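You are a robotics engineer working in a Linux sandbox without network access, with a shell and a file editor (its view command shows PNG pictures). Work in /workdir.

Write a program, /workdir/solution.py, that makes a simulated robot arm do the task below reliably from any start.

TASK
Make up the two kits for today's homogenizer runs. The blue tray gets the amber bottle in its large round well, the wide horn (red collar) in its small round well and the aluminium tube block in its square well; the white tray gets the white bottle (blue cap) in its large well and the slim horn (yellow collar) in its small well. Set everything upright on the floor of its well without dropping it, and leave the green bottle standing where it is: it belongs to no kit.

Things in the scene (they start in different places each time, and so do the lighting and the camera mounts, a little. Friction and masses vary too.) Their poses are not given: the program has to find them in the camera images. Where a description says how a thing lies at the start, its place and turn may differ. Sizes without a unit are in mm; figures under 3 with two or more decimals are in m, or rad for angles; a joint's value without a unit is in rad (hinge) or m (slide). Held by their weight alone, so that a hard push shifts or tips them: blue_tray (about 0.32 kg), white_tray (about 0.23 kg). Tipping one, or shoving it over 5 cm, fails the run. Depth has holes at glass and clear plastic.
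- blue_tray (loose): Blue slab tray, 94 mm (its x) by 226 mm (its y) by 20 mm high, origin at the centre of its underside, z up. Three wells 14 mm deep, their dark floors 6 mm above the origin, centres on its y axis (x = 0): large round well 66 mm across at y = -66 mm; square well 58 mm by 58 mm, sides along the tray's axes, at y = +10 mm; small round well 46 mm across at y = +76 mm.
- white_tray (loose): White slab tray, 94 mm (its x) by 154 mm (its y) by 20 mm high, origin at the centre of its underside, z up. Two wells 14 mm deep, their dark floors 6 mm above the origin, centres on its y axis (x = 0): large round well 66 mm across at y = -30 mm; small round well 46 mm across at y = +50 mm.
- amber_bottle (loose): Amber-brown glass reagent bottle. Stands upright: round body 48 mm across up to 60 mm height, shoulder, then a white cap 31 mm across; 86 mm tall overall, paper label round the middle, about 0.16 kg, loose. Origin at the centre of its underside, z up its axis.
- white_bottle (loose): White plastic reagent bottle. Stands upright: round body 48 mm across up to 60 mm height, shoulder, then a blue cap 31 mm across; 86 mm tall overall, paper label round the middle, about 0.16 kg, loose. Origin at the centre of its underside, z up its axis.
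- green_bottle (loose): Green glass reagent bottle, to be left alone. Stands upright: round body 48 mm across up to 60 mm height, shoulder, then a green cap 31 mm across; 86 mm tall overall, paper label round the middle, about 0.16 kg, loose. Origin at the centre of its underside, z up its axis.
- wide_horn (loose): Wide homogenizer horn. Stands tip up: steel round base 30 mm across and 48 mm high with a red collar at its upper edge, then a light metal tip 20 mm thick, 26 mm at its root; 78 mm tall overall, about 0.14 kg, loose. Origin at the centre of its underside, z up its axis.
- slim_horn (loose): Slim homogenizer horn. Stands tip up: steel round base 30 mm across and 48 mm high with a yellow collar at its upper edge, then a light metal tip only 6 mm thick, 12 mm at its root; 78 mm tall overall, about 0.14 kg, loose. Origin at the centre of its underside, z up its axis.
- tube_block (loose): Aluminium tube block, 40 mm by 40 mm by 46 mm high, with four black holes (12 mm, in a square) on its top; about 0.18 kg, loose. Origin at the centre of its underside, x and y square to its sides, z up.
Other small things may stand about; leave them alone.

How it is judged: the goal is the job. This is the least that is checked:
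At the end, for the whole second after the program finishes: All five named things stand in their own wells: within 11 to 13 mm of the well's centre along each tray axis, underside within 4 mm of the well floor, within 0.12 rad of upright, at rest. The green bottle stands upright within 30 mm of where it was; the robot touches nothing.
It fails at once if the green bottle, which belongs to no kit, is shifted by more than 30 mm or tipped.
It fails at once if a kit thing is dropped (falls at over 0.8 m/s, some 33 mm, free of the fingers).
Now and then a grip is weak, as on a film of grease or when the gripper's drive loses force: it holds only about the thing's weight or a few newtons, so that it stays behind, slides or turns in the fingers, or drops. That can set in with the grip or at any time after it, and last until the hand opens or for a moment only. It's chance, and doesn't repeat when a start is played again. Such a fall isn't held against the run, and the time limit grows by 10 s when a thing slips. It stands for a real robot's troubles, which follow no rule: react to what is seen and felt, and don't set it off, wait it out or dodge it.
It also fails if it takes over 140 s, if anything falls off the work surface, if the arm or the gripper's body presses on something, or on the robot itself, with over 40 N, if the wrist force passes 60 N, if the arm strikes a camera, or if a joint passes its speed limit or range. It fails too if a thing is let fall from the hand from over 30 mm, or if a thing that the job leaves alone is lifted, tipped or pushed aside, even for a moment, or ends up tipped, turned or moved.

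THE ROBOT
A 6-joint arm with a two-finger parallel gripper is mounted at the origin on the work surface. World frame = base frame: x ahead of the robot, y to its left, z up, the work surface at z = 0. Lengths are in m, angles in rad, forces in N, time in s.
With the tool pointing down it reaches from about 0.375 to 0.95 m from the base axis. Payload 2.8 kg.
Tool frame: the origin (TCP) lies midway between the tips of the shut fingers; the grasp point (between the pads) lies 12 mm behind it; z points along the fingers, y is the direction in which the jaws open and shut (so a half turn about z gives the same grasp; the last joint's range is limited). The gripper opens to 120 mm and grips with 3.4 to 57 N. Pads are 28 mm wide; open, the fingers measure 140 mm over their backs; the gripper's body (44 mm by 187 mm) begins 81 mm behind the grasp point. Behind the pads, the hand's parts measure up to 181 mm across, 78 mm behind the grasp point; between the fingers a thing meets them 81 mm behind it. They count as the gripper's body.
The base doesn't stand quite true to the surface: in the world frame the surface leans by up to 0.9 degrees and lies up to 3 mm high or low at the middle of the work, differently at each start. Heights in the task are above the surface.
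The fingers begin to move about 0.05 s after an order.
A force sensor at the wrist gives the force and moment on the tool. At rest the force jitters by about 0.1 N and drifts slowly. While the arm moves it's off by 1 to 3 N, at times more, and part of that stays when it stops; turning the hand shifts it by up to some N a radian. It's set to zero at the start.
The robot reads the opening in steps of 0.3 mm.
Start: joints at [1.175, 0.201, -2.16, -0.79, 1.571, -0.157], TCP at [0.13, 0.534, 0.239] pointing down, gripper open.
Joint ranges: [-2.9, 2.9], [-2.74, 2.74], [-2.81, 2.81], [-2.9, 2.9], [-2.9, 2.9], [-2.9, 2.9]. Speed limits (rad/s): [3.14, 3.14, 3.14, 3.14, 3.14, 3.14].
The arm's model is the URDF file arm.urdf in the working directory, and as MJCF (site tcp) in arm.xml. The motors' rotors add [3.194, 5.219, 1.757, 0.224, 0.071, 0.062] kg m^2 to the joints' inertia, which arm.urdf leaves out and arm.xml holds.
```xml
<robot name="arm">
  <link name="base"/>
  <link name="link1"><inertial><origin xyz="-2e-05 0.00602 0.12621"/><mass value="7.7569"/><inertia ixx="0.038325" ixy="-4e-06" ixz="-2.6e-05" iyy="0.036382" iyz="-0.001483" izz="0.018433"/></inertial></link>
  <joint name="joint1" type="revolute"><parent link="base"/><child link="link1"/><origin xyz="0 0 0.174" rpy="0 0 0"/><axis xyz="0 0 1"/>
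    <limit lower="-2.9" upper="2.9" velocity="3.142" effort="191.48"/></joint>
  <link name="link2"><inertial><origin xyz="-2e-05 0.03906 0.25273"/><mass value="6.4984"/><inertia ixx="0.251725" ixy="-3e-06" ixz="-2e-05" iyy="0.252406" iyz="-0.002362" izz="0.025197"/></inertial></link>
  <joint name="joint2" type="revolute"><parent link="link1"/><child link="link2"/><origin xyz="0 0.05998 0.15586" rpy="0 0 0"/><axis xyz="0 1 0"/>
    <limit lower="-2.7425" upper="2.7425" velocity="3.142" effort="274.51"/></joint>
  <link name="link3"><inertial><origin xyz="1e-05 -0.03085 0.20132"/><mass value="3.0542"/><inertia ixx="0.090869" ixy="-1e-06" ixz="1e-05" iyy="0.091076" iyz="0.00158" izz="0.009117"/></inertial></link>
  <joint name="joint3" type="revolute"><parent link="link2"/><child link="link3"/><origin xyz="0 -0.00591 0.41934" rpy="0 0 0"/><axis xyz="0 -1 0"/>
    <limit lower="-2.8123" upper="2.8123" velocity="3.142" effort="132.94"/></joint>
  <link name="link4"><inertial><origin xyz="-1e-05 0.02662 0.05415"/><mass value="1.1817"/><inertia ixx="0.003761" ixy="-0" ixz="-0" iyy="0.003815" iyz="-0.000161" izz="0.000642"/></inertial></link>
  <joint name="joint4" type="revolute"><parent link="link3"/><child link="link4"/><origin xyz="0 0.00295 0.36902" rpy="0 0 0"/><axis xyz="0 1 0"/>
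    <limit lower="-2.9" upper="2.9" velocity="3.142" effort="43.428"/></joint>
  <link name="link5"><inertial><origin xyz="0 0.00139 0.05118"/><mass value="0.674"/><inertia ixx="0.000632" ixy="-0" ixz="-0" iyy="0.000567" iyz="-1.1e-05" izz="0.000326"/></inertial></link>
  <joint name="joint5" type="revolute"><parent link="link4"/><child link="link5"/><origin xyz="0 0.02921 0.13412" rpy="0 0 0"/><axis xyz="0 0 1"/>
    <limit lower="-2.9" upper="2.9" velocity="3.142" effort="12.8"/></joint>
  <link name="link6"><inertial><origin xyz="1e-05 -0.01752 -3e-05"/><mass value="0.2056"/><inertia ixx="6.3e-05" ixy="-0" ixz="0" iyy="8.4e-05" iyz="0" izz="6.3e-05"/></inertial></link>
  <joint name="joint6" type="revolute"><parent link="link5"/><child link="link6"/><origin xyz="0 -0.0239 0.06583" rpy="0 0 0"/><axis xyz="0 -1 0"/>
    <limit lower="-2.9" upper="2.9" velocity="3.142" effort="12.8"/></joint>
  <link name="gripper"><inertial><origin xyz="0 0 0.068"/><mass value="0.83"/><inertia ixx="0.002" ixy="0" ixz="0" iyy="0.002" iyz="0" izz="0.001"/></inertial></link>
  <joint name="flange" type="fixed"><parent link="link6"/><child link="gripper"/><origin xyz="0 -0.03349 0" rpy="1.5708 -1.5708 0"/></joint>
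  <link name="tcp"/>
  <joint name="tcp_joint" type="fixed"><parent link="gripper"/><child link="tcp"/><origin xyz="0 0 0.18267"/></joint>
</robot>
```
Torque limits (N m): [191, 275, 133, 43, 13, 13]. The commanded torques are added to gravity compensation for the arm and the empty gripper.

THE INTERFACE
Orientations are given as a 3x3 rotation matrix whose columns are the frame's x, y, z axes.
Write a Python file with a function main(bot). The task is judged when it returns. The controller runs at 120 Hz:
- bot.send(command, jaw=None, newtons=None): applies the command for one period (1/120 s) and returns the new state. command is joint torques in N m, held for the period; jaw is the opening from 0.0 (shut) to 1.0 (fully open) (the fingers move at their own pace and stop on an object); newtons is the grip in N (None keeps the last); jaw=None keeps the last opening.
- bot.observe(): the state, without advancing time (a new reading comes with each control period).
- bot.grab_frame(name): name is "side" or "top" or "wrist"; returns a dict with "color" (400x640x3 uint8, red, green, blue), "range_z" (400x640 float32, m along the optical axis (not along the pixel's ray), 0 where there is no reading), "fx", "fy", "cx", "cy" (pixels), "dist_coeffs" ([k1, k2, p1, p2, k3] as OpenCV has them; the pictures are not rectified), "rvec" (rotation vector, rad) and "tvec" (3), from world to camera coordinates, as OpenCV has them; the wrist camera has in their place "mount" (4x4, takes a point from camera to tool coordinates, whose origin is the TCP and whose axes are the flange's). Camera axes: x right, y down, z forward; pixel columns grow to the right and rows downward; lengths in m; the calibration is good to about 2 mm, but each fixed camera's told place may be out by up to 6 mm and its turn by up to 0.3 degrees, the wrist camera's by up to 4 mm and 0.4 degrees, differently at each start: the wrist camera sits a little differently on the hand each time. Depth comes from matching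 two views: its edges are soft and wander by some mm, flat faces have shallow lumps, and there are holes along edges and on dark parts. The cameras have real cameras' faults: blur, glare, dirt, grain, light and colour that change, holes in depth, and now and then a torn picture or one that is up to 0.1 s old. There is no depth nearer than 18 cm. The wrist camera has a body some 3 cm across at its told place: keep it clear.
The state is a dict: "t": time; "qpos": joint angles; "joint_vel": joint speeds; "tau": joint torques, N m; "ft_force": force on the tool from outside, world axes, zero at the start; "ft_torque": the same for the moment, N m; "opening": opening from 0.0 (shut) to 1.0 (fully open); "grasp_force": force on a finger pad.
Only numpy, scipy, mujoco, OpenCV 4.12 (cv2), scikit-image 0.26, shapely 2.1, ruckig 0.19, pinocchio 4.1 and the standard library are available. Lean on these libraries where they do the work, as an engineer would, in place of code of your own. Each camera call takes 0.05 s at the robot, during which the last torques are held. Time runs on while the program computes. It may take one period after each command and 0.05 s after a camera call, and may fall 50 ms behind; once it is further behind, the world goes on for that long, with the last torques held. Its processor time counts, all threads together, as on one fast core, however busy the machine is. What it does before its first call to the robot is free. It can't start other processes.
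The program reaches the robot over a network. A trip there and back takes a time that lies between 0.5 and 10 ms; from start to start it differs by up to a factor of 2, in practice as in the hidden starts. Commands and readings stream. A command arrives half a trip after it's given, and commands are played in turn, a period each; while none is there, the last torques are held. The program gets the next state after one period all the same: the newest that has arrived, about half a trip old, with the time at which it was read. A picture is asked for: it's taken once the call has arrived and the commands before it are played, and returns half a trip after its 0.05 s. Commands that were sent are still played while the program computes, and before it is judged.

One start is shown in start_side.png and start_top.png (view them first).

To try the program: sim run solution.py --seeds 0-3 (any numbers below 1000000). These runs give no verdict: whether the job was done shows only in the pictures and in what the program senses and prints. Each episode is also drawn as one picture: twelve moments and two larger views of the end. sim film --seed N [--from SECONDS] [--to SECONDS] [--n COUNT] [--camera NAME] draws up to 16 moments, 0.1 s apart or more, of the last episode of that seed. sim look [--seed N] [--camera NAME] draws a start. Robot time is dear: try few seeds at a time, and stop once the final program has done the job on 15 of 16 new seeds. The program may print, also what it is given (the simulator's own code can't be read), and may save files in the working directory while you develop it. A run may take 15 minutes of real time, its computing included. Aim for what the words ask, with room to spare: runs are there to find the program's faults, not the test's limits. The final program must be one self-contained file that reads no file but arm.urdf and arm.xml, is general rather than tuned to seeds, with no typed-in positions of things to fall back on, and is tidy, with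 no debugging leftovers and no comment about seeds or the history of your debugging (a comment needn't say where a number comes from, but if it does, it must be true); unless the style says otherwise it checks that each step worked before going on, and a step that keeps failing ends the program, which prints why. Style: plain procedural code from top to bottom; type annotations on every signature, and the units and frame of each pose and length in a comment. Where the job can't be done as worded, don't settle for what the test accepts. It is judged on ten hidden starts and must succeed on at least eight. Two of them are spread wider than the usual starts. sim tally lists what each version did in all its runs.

View /workdir/start_side.png

View /workdir/start_top.png

```bash
cd /workdir; ls -la; cat arm.xml; sim --help; sim run --help; sim look --help; nproc; python --version
```

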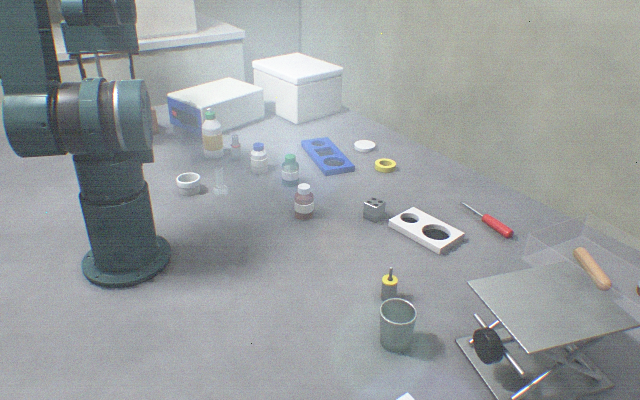

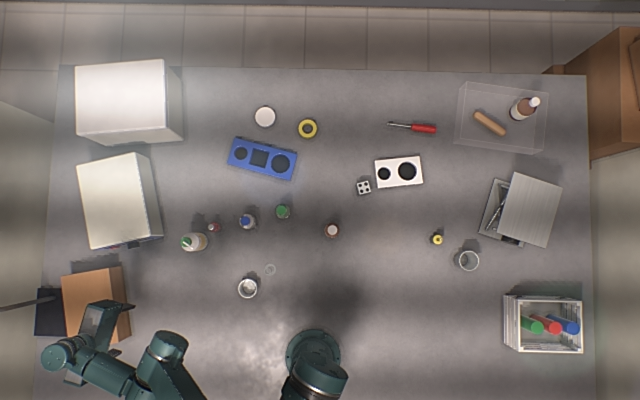

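```text
total 768
drwxr-xr-x  3 agent agent   4096 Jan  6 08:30 .
drwxr-xr-x 23 root  root    4096 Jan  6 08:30 ..
-rw-r--r--  1 agent agent   3051 Jan  1  1970 arm.urdf
-rw-r--r--  1 agent agent   2091 Jan  1  1970 arm.xml
drwxr-xr-x  2 agent agent   4096 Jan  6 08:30 pics
-rw-r--r--  1 agent agent 471356 Jan  1  1970 start_side.png
-rw-r--r--  1 agent agent 287237 Jan  1  1970 start_top.png
<mujoco model="arm">
  <compiler angle="radian" eulerseq="XYZ"/>
  <worldbody>
    <body name="link1" pos="0 0 0.174" euler="0 0 0">
      <joint name="joint1" axis="0 0 1" range="-2.9 2.9" armature="3.19"/>
      <inertial pos="-2e-05 0.00602 0.12621" mass="7.7569" fullinertia="0.038325 0.036382 0.018433 -4e-06 -2.6e-05 -0.001483"/>
      <body name="link2" pos="0 0.05998 0.15586" euler="0 0 0">
        <joint name="joint2" axis="0 1 0" range="-2.7425 2.7425" armature="5.22"/>
        <inertial pos="-2e-05 0.03906 0.25273" mass="6.4984" fullinertia="0.251725 0.252406 0.025197 -3e-06 -2e-05 -0.002362"/>
        <body name="link3" pos="0 -0.00591 0.41934" euler="0 0 0">
          <joint name="joint3" axis="0 -1 0" range="-2.8123 2.8123" armature="1.76"/>
          <inertial pos="1e-05 -0.03085 0.20132" mass="3.0542" fullinertia="0.090869 0.091076 0.009117 -1e-06 1e-05 0.00158"/>
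          <body name="link4" pos="0 0.00295 0.36902" euler="0 0 0">
            <joint name="joint4" axis="0 1 0" range="-2.9 2.9" armature="0.224"/>
            <inertial pos="-1e-05 0.02662 0.05415" mass="1.1817" fullinertia="0.003761 0.003815 0.000642 -0 -0 -0.000161"/>
            <body name="link5" pos="0 0.02921 0.13412" euler="0 0 0">
              <joint name="joint5" axis="0 0 1" range="-2.9 2.9" armature="0.0714"/>
              <inertial pos="0 0.00139 0.05118" mass="0.674" fullinertia="0.000632 0.000567 0.000326 -0 -0 -1.1e-05"/>
              <body name="link6" pos="0 -0.0239 0.06583" euler="0 0 0">
                <joint name="joint6" axis="0 -1 0" range="-2.9 2.9" armature="0.0624"/>
                <inertial pos="1e-05 -0.01752 -3e-05" mass="0.2056" fullinertia="6.3e-05 8.4e-05 6.3e-05 -0 0 0"/>
                <body name="gripper" pos="0 -0.03349 0" euler="1.5708 -1.5708 0">
                  <inertial pos="0 0 0.068" mass="0.83" diaginertia="0.002 0.002 0.001"/>
                  <site name="tcp" pos="0 0 0.18267"/>
                </body>
              </body>
            </body>
          </body>
        </body>
      </body>
    </body>
  </worldbody>
</mujoco>usage: sim [-h] {run,look,film,tally} ...

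positional arguments:
  {run,look,film,tally}

options:
  -h, --help            show this help message and exit
usage: sim run [-h] [--seeds SEEDS] [--film] program

positional arguments:
  program

options:
  -h, --help     show this help message and exit
  --seeds SEEDS
  --film
usage: sim look [-h] [--seed SEED] [--camera CAMERA]

options:
  -h, --help       show this help message and exit
  --seed SEED
  --camera CAMERA
4
Python 3.13.15
```

```bash
cd /workdir; for s in 1 2 3 4 5 6; do sim look --seed $s --camera top; done; sim look --seed 1 --camera wrist; sim look --seed 1; ls pics; sim film --help; sim tally; cat arm.urdf | tail -8
```

```text
picture: /workdir/pics/look_1.png
picture: /workdir/pics/look_2.png
picture: /workdir/pics/look_3.png
picture: /workdir/pics/look_4.png
picture: /workdir/pics/look_5.png
picture: /workdir/pics/look_6.png
picture: /workdir/pics/look_7.png
picture: /workdir/pics/look_8.png
look_1.png
look_2.png
look_3.png
look_4.png
look_5.png
look_6.png
look_7.png
look_8.png
usage: sim film [-h] [--seed SEED] [--from START] [--to STOP] [--n N]
                [--camera CAMERA]

options:
  -h, --help       show this help message and exit
  --seed SEED
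  --from START
  --to STOP
  --n N
  --camera CAMERA
no runs yet
  <link name="link6"><inertial><origin xyz="1e-05 -0.01752 -3e-05"/><mass value="0.2056"/><inertia ixx="6.3e-05" ixy="-0" ixz="0" iyy="8.4e-05" iyz="0" izz="6.3e-05"/></inertial></link>
  <joint name="joint6" type="revolute"><parent link="link5"/><child link="link6"/><origin xyz="0 -0.0239 0.06583" rpy="0 0 0"/><axis xyz="0 -1 0"/>
    <limit lower="-2.9" upper="2.9" velocity="3.142" effort="12.8"/></joint>
  <link name="gripper"><inertial><origin xyz="0 0 0.068"/><mass value="0.83"/><inertia ixx="0.002" ixy="0" ixz="0" iyy="0.002" iyz="0" izz="0.001"/></inertial></link>
  <joint name="flange" type="fixed"><parent link="link6"/><child link="gripper"/><origin xyz="0 -0.03349 0" rpy="1.5708 -1.5708 0"/></joint>
  <link name="tcp"/>
  <joint name="tcp_joint" type="fixed"><parent link="gripper"/><child link="tcp"/><origin xyz="0 0 0.18267"/></joint>
</robot>
```

```bash
cd /workdir; python -c "
import cv2,numpy as np
im=[cv2.imread(f'pics/look_{i}.png') for i in range(1,9)]
print([i.shape for i in im])
cv2.imwrite('m.png',np.vstack([np.hstack(im[i:i+2]) for i in (0,2,4,6)]))"
```

View /workdir/m.png

```text
[(400, 640, 3), (400, 640, 3), (400, 640, 3), (400, 640, 3), (400, 640, 3), (400, 640, 3), (400, 640, 3), (400, 640, 3)]
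```

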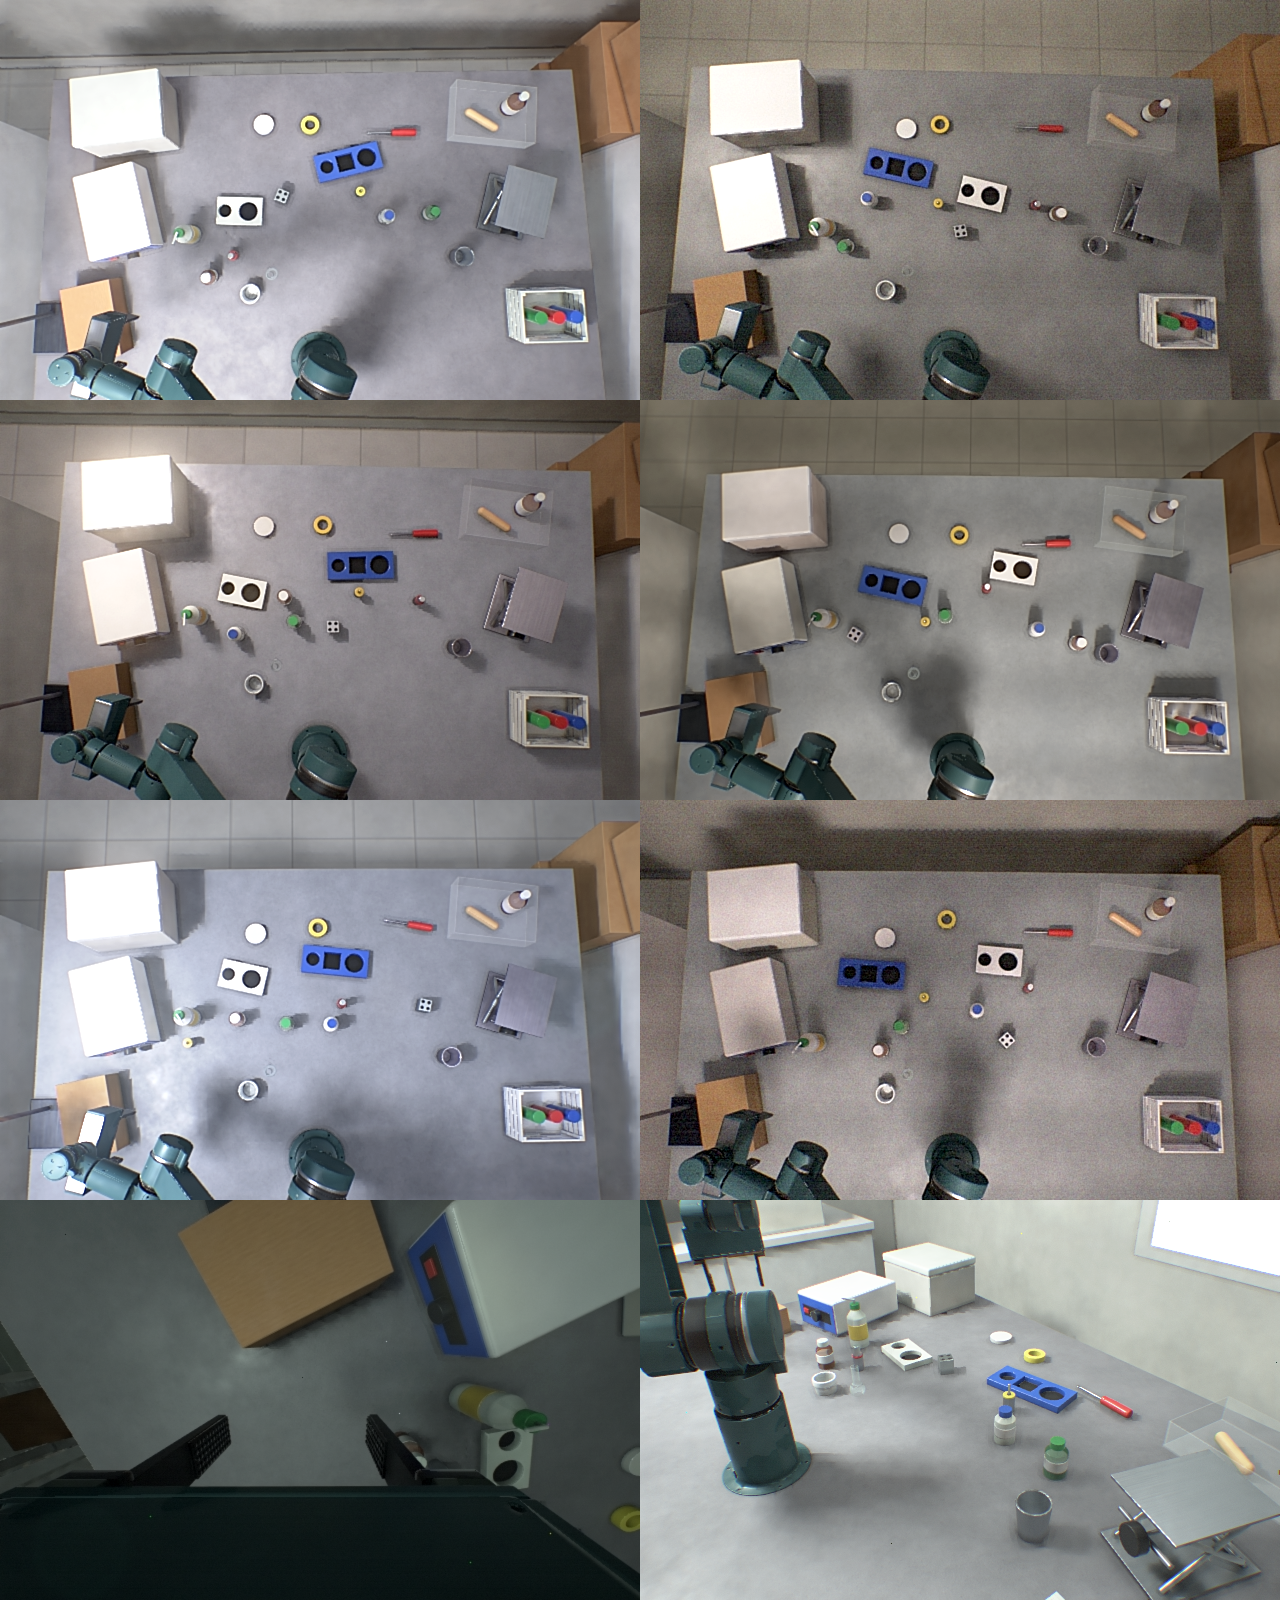

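```bash
cd /workdir; mkdir -p data; cat > cap.py <<'E'
import numpy as np, pickle, time, os
def main(bot):
    s=bot.observe(); print(s)
    out={'s':s}
    for n in ('top','side','wrist','top','side'):
        f=bot.grab_frame(n); out.setdefault(n,[]).append(f)
        print(n,{k:v for k,v in f.items() if k not in('color','range_z')}, bot.observe()['t'])
    print(bot.observe())
    k=len(os.listdir('data'))
    pickle.dump(out,open(f'data/c{k}.pkl','wb'))
E
time sim run cap.py --seeds 0-1; ls data pics
```

```text
seed 0: ran (1.57 s)
  peaks (forces smoothed over 0.04 s; joint_speed as a share of its limit): {'wrist_N': 0.59, 'joint_speed': 0.01}
  printed:
    {'t': 0.0, 'qpos': array([ 1.17460547,  0.20546826, -2.16644363, -0.7862715 ,  1.57082331,
           -0.15742645]), 'joint_vel': array([ 4.18520515e-04, -2.41892891e-04, -8.45247111e-04, -3.52115946e-04,
           -6.97431111e-04, -2.64758812e-05]), 'tau': array([-1.01706627e-02, -2.35302171e+01,  1.48210624e+01, -3.57453659e+00,
           -5.03402176e-03,  2.35134656e-03]), 'ft_force': array([0., 0., 0.]), 'ft_torque': array([-2.78852545e-05, -3.92354440e-04,  2.37339281e-04]), 'grasp_force': 0.0, 'opening': 0.9997335109926715}
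    top {'fx': 388.57, 'fy': 388.52, 'cx': 314.81, 'cy': 204.15, 'dist_coeffs': array([-0.04981,  0.05189, -0.00034,  0.00079, -0.01515]), 'rvec': array([ 2.15573883, -2.17239991,  0.10764731]), 'tvec': array([-8.39155614e-04,  5.16551735e-01,  1.26550858e+00])} 0.05
    side {'fx': 489.59, 'fy': 489.59, 'cx': 316.41, 'cy': 177.19, 'dist_coeffs': array([0., 0., 0., 0., 0.]), 'rvec': array([ 2.00511703, -0.62035582,  0.36868729]), 'tvec': array([-0.42908561,  0.17098732,  1.06770185])} 0.1083
    wrist {'fx': 196.03333333333333, 'fy': 195.86666666666667, 'cx': 321.8, 'cy': 196.42666666666665, 'dist_coeffs': array([0., 0., 0., 0., 0.]), 'mount': array([[ 4.97400982e-04, -9.68382047e-01, -2.49471368e-01,
             7.05398622e-02],
           [ 9.99999811e-01,  5.72029222e-04, -2.26647018e-04,
             1.87674084e-02],
           [ 3.62185816e-04, -2.49471208e-01,  9.68382148e-01,
            -1.62855570e-01],
           [ 0.00000000e+00,  0.00000000e+00,  0.00000000e+00,
             1.00000000e+00]])} 0.1583
    top {'fx': 388.57, 'fy': 388.52, 'cx': 314.81, 'cy': 204.15, 'dist_coeffs': array([-0.04981,  0.05189, -0.00034,  0.00079, -0.01515]), 'rvec': array([ 2.15573883, -2.17239991,  0.10764731]), 'tvec': array([-8.39155614e-04,  5.16551735e-01,  1.26550858e+00])} 0.2167
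    side {'fx': 489.59, 'fy': 489.59, 'cx': 316.41, 'cy': 177.19, 'dist_coeffs': array([0., 0., 0., 0., 0.]), 'rvec': array([ 2.00511703, -0.62035582,  0.36868729]), 'tvec': array([-0.42908561,  0.17098732,  1.06770185])} 0.2667
    {'t': 0.2667, 'qpos': array([ 1.17460208,  0.20561228, -2.16666241, -0.78614679,  1.5708287 ,
           -0.15739946]), 'joint_vel': array([-2.13998058e-04,  4.63725820e-05,  3.80433586e-04, -2.75172079e-04,
            4.55681506e-04, -8.71323418e-05]), 'tau': array([-1.52917044e-02, -2.38527093e+01,  1.52655899e+01, -3.86386227e+00,
           -3.26244242e-04, -8.67140738e-04]), 'ft_force': array([-0.06378342, -0.26635457, -0.38479041]), 'ft_torque': array([-0.010901  ,  0.00297615,  0.00308859]), 'grasp_force': 0.0, 'opening': 0.9997335109926715}
seed 1: ran (1.57 s)
  peaks (forces smoothed over 0.04 s; joint_speed as a share of its limit): {'wrist_N': 0.6, 'joint_speed': 0.01}
  printed:
    {'t': 0.0, 'qpos': array([ 1.17470655,  0.20541147, -2.16652804, -0.78627121,  1.57086437,
           -0.15739405]), 'joint_vel': array([-1.57106732e-04,  1.63828023e-04, -7.21914877e-04, -3.93533079e-05,
            9.05029034e-04,  6.97791060e-04]), 'tau': array([-3.19729494e-01, -2.32062192e+01,  1.49838039e+01, -3.58474999e+00,
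           -6.66541804e-03,  5.51196625e-03]), 'ft_force': array([0., 0., 0.]), 'ft_torque': array([0.00454761, 0.00303157, 0.00171359]), 'grasp_force': 0.0, 'opening': 0.9997335109926715}
    top {'fx': 388.57, 'fy': 388.52, 'cx': 314.81, 'cy': 204.15, 'dist_coeffs': array([-0.04981,  0.05189, -0.00034,  0.00079, -0.01515]), 'rvec': array([ 2.14640629, -2.19028006,  0.10904658]), 'tvec': array([0.02099346, 0.51205906, 1.28751031])} 0.05
    side {'fx': 489.59, 'fy': 489.59, 'cx': 316.41, 'cy': 177.19, 'dist_coeffs': array([0., 0., 0., 0., 0.]), 'rvec': array([ 2.01481503, -0.66629778,  0.33568236]), 'tvec': array([-0.41378539,  0.19462008,  1.06873424])} 0.1083
    wrist {'fx': 196.03333333333333, 'fy': 195.86666666666667, 'cx': 321.8, 'cy': 196.42666666666665, 'dist_coeffs': array([0., 0., 0., 0., 0.]), 'mount': array([[ 4.97400982e-04, -9.68382047e-01, -2.49471368e-01,
             7.05397870e-02],
           [ 9.99999811e-01,  5.72029222e-04, -2.26647018e-04,
             1.87681583e-02],
           [ 3.62185816e-04, -2.49471208e-01,  9.68382148e-01,
            -1.62856176e-01],
           [ 0.00000000e+00,  0.00000000e+00,  0.00000000e+00,
             1.00000000e+00]])} 0.1583
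    top {'fx': 388.57, 'fy': 388.52, 'cx': 314.81, 'cy': 204.15, 'dist_coeffs': array([-0.04981,  0.05189, -0.00034,  0.00079, -0.01515]), 'rvec': array([ 2.14640629, -2.19028006,  0.10904658]), 'tvec': array([0.02099346, 0.51205906, 1.28751031])} 0.2083
    side {'fx': 489.59, 'fy': 489.59, 'cx': 316.41, 'cy': 177.19, 'dist_coeffs': array([0., 0., 0., 0., 0.]), 'rvec': array([ 2.01481503, -0.66629778,  0.33568236]), 'tvec': array([-0.41378539,  0.19462008,  1.06873424])} 0.2667
    {'t': 0.2667, 'qpos': array([ 1.17470111,  0.20553209, -2.1667254 , -0.78612595,  1.57085026,
           -0.15740378]), 'joint_vel': array([ 6.62954247e-04, -4.43177060e-04, -5.16365087e-04, -6.56821785e-04,
           -4.32094717e-04, -6.70147531e-05]), 'tau': array([-3.32214316e-01, -2.34890657e+01,  1.54500293e+01, -3.88306950e+00,
           -1.35910409e-02, -6.61029376e-03]), 'ft_force': array([ 0.00402101,  0.03796007, -0.35518619]), 'ft_torque': array([-0.01207728,  0.00645638,  0.00325081]), 'grasp_force': 0.0, 'opening': 0.9997335109926715}
2 run
data:
c0.pkl
c1.pkl

pics:
look_1.png
look_2.png
look_3.png
look_4.png
look_5.png
look_6.png
look_7.png
look_8.png

real	0m4.958s
user	0m0.025s
sys	0m0.004s
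```

```bash
cd /workdir; cat > v0.py <<'E'
import pickle,cv2,numpy as np
from scipy.spatial.transform import Rotation as Ro
def cloud(f,T):
    K=np.array([[f['fx'],0,f['cx']],[0,f['fy'],f['cy']],[0,0,1]])
    u,v=np.meshgrid(np.arange(640.),np.arange(400.))
    r=cv2.undistortPoints(np.stack([u,v],-1).reshape(-1,1,2),K,f['dist_coeffs']).reshape(400,640,2)
    r=np.dstack([r,np.ones((400,640))])
    return (r*f['range_z'][...,None])@T[:3,:3].T+T[:3,3]
def pose(f):
    T=np.eye(4);T[:3,:3]=Ro.from_rotvec(f['rvec']).as_matrix();T[:3,3]=f['tvec'];return np.linalg.inv(T)
if __name__=='__main__':
  rows=[]
  for k in (0,1):
    d=pickle.load(open(f'data/c{k}.pkl','rb'))
    for n,sl in (('top',np.s_[100:320,160:500]),('side',np.s_[100:320,160:500])):
        f=d[n][0];T=pose(f);print(T[:3,3]);P=cloud(f,T)
        h=cv2.applyColorMap(np.clip((P[...,2]+.02)/.14*255,0,255).astype('u1'),cv2.COLORMAP_TURBO);h[f['range_z']==0]=0
        rows.append(cv2.resize(np.hstack([f['color'][...,::-1][sl],h[sl]]),None,fx=2.3,fy=2.3,interpolation=cv2.INTER_NEAREST))
  cv2.imwrite('m.png',np.vstack(rows))
E
python v0.py
```

View /workdir/m.png

```text
[0.3787763  0.01016661 1.33294904]
[-0.12107258 -0.92238275  0.69702203]
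[ 0.38006974 -0.01246323  1.312909  ]
[-0.12907431 -0.9428989   0.66904398]
```

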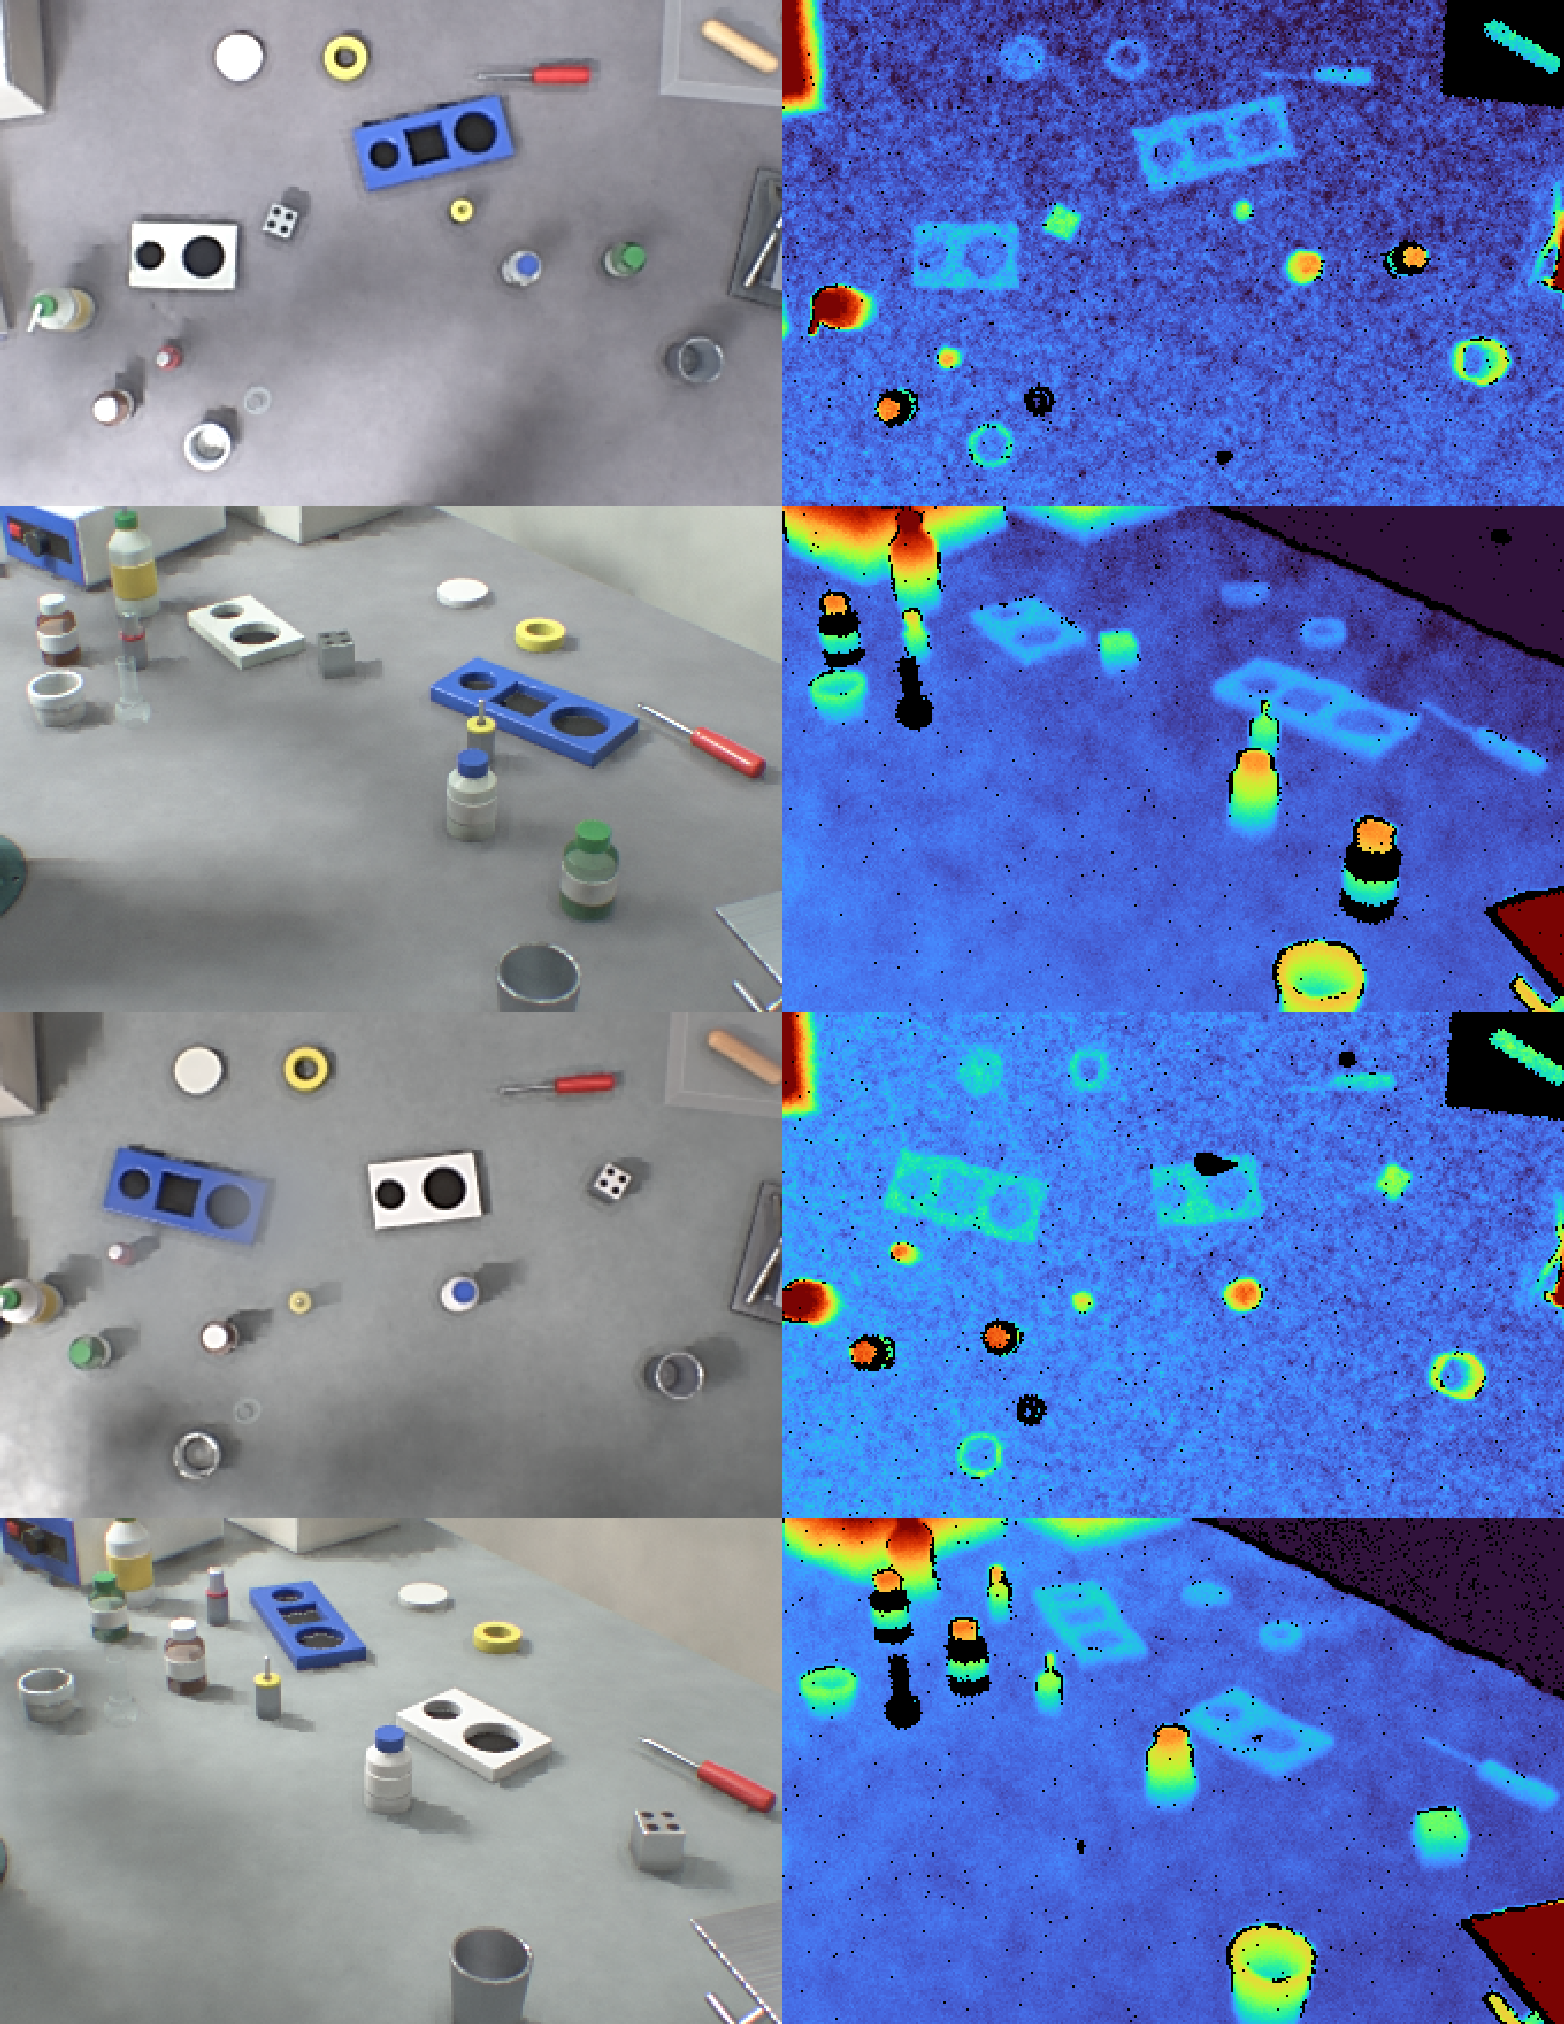

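```bash
cd /workdir; cat > t1.py <<'E'
import numpy as np, pickle, time, os, mujoco
from scipy.spatial.transform import Rotation as Ro
m=mujoco.MjModel.from_xml_path('arm.xml'); m.opt.gravity[:]=0; d=mujoco.MjData(m)
DT=1/120
def fk(q):
    d.qpos[:]=q; mujoco.mj_kinematics(m,d); T=np.eye(4);T[:3,:3]=d.site_xmat[0].reshape(3,3);T[:3,3]=d.site_xpos[0];return T
def jac():
    mujoco.mj_comPos(m,d);J=np.zeros((6,6));mujoco.mj_jacSite(m,d,J[:3],J[3:],0);return J
def ik(T,q):
    q=q.copy()
    for i in range(60):
        C=fk(q);e=np.r_[T[:3,3]-C[:3,3],Ro.from_matrix(T[:3,:3]@C[:3,:3].T).as_rotvec()]
        if np.abs(e).max()<1e-6:break
        s=np.linalg.solve(jac(),e);q+=s*min(1,.3/np.abs(s).max())
    return q
def down(x,y,z,yaw):
    T=np.eye(4);c,s=np.cos(yaw),np.sin(yaw);T[:3,:3]=[[c,s,0],[s,-c,0],[0,0,-1]];T[:3,3]=x,y,z;return T
def main(bot):
    s=bot.observe();out={'top':[bot.grab_frame('top') for i in range(3)],'side':[bot.grab_frame('side') for i in range(2)],'w':[],'log':[]}
    s=bot.observe();q0=s['qpos'].copy();print(fk(q0).round(4))
    I=np.zeros(6);M=np.zeros((6,6));W=np.array([18,18,18,22,24,24.])
    def step(q,v,a,jaw=None):
        nonlocal s,I
        d.qpos[:]=s['qpos'];d.qvel[:]=v;mujoco.mj_forward(m,d)
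        for i in range(6): mujoco.mj_mulM(m,d,M[i],np.eye(6)[i])
        e=q-v*DT-s['qpos'];ed=v-a*DT-s['joint_vel']
        I+=M@(W**2*e)*4*DT
        tau=M@(a+W**2*e+1.6*W*ed)+I+d.qfrc_bias
        out['log'].append(np.r_[s['t'],q,v,a,s['qpos'],s['joint_vel'],tau,s['tau'],s['ft_force'],s['ft_torque'],s['opening'],s['grasp_force'],M@a+d.qfrc_bias])
        s=bot.send(tau,jaw=jaw)
    def go(T,dur,jaw=None):
        nonlocal q0,s
        q1=ik(T,q0);n=int(dur/DT)
        for k in range(1,n+1):
            u=k/n;D=q1-q0
            step(q0+D*(10*u**3-15*u**4+6*u**5),D*(30*u**2-60*u**3+30*u**4)/dur,D*(60*u-180*u**2+120*u**3)/dur**2,jaw)
        for k in range(50): step(q1,np.zeros(6),np.zeros(6))
        q0=q1
        a=s;f=bot.grab_frame('wrist');s=bot.observe();f['q']=s['qpos'];f['T']=fk(s['qpos']);f['opening']=s['opening'];out['w'].append(f)
        print(q1.round(2),((f['T']-T)[:3,3]*1e3).round(2),((s['qpos']-q1)*1e3).round(2),s['ft_force'].round(2))
    go(down(.45,.3,.25,.6),1.8)
    go(down(.55,.15,.22,0),1.2)
    go(down(.58,.1,.22,1.57),1.5)
    go(down(.58,.1,.22,-1.0),2.0,.6)
    go(down(.58,-.05,.15,-1.57),1.2,.3)
    go(down(.52,-.15,.15,0),1.5,0)
    go(down(.45,-.2,.25,0),1.0,1)
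    out['log']=np.array(out['log'])
    pickle.dump(out,open(f'data/t{abs(out["top"][0]["tvec"][0])*1e5:.0f}.pkl','wb'))
E
time sim run t1.py --seeds 1-2; ls data
```

```text
seed 1: ran (15.05 s)
  peaks (forces smoothed over 0.04 s; joint_speed as a share of its limit): {'wrist_N': 1.15, 'joint_speed': 0.77}
  printed:
    [[ 0.2364  0.9716 -0.006   0.1282]
     [ 0.9715 -0.2365 -0.0141  0.5301]
     [-0.0151 -0.0025 -0.9999  0.2322]
     [ 0.      0.      0.      1.    ]]
    [ 0.43  0.16 -2.17 -0.76  1.57 -0.17] [ 0.21 -0.43  0.01] [-0.91 -0.15 -0.12  0.08  0.04 -0.04] [-1.93 -0.27 -0.19]
    [ 0.11  0.28 -2.13 -0.83  1.57  0.11] [ 0.16 -0.39 -0.09] [-0.73  0.27  0.08 -0.15  0.01  2.3 ] [-3.6   0.37 -0.59]
    [ 0.02  0.31 -2.07 -0.82  1.57 -1.55] [ 0.06 -0.08 -0.04] [-0.15  0.15  0.07 -0.1   0.   -9.57] [ 0.22  0.52 -0.14]
    [ 0.02  0.31 -2.07 -0.82  1.57  1.02] [ 0.05 -0.08 -0.05] [-0.14  0.17  0.06 -0.11 -0.01  8.09] [-4.47  2.76  0.05]
    [-0.23  0.46 -2.14 -1.03  1.57  1.34] [ 0.01 -0.32 -0.12] [-0.55  0.4  -0.33 -1.21  0.    2.67] [-4.12  4.11 -0.14]
    [-0.44  0.4  -2.26 -1.09  1.57 -0.44] [-0.13 -0.16  0.01] [ -0.35  -0.14  -0.27  -0.21  -0.04 -10.3 ] [-3.36  0.12 -0.51]
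    [-0.59  0.05 -2.3  -0.78  1.57 -0.59] [-0.56 -0.1   0.18] [-0.81 -1.37 -0.04  2.36 -0.03 -1.51] [-3.31  0.23 -0.15]
seed 2: ran (15.06 s)
  peaks (forces smoothed over 0.04 s; joint_speed as a share of its limit): {'wrist_N': 1.19, 'joint_speed': 0.77}
  printed:
    [[ 0.2365  0.9716 -0.0059  0.1283]
     [ 0.9715 -0.2366 -0.0141  0.5301]
     [-0.0151 -0.0024 -0.9999  0.2322]
     [ 0.      0.      0.      1.    ]]
    [ 0.43  0.16 -2.17 -0.76  1.57 -0.17] [ 0.22 -0.43  0.01] [-0.93 -0.13 -0.09  0.11  0.05 -0.06] [-0.59 -0.56 -0.25]
    [ 0.11  0.28 -2.13 -0.83  1.57  0.11] [ 0.15 -0.37 -0.1 ] [-0.71  0.29  0.07 -0.17  0.07  2.3 ] [-1.32 -0.66 -0.12]
    [ 0.02  0.31 -2.07 -0.82  1.57 -1.55] [ 0.06 -0.07 -0.05] [-0.14  0.18  0.07 -0.12  0.05 -9.58] [0.09 0.14 0.1 ]
    [ 0.02  0.31 -2.07 -0.82  1.57  1.02] [ 0.05 -0.06 -0.05] [-0.13  0.17  0.07 -0.09  0.06  8.06] [-1.75  0.09 -0.01]
    [-0.23  0.46 -2.14 -1.03  1.57  1.34] [ 0.02 -0.33 -0.1 ] [-0.57  0.38 -0.33 -1.23  0.07  2.67] [-1.99  0.65 -0.46]
    [-0.44  0.4  -2.26 -1.09  1.57 -0.44] [-0.13 -0.15  0.  ] [ -0.37  -0.12  -0.28  -0.22   0.04 -10.27] [-0.74 -0.77 -0.19]
    [-0.59  0.05 -2.3  -0.78  1.57 -0.59] [-0.56 -0.06  0.15] [-0.78 -1.35 -0.06  2.38  0.05 -1.53] [-1.16 -0.82 -0.28]
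seed 1 drawn, picture: /workdir/pics/film_4_1.png
seed 2 drawn, picture: /workdir/pics/film_4_2.png
2 run
c0.pkl
c1.pkl
t1103.pkl
t2099.pkl

real	0m15.832s
user	0m0.035s
sys	0m0.004s
```

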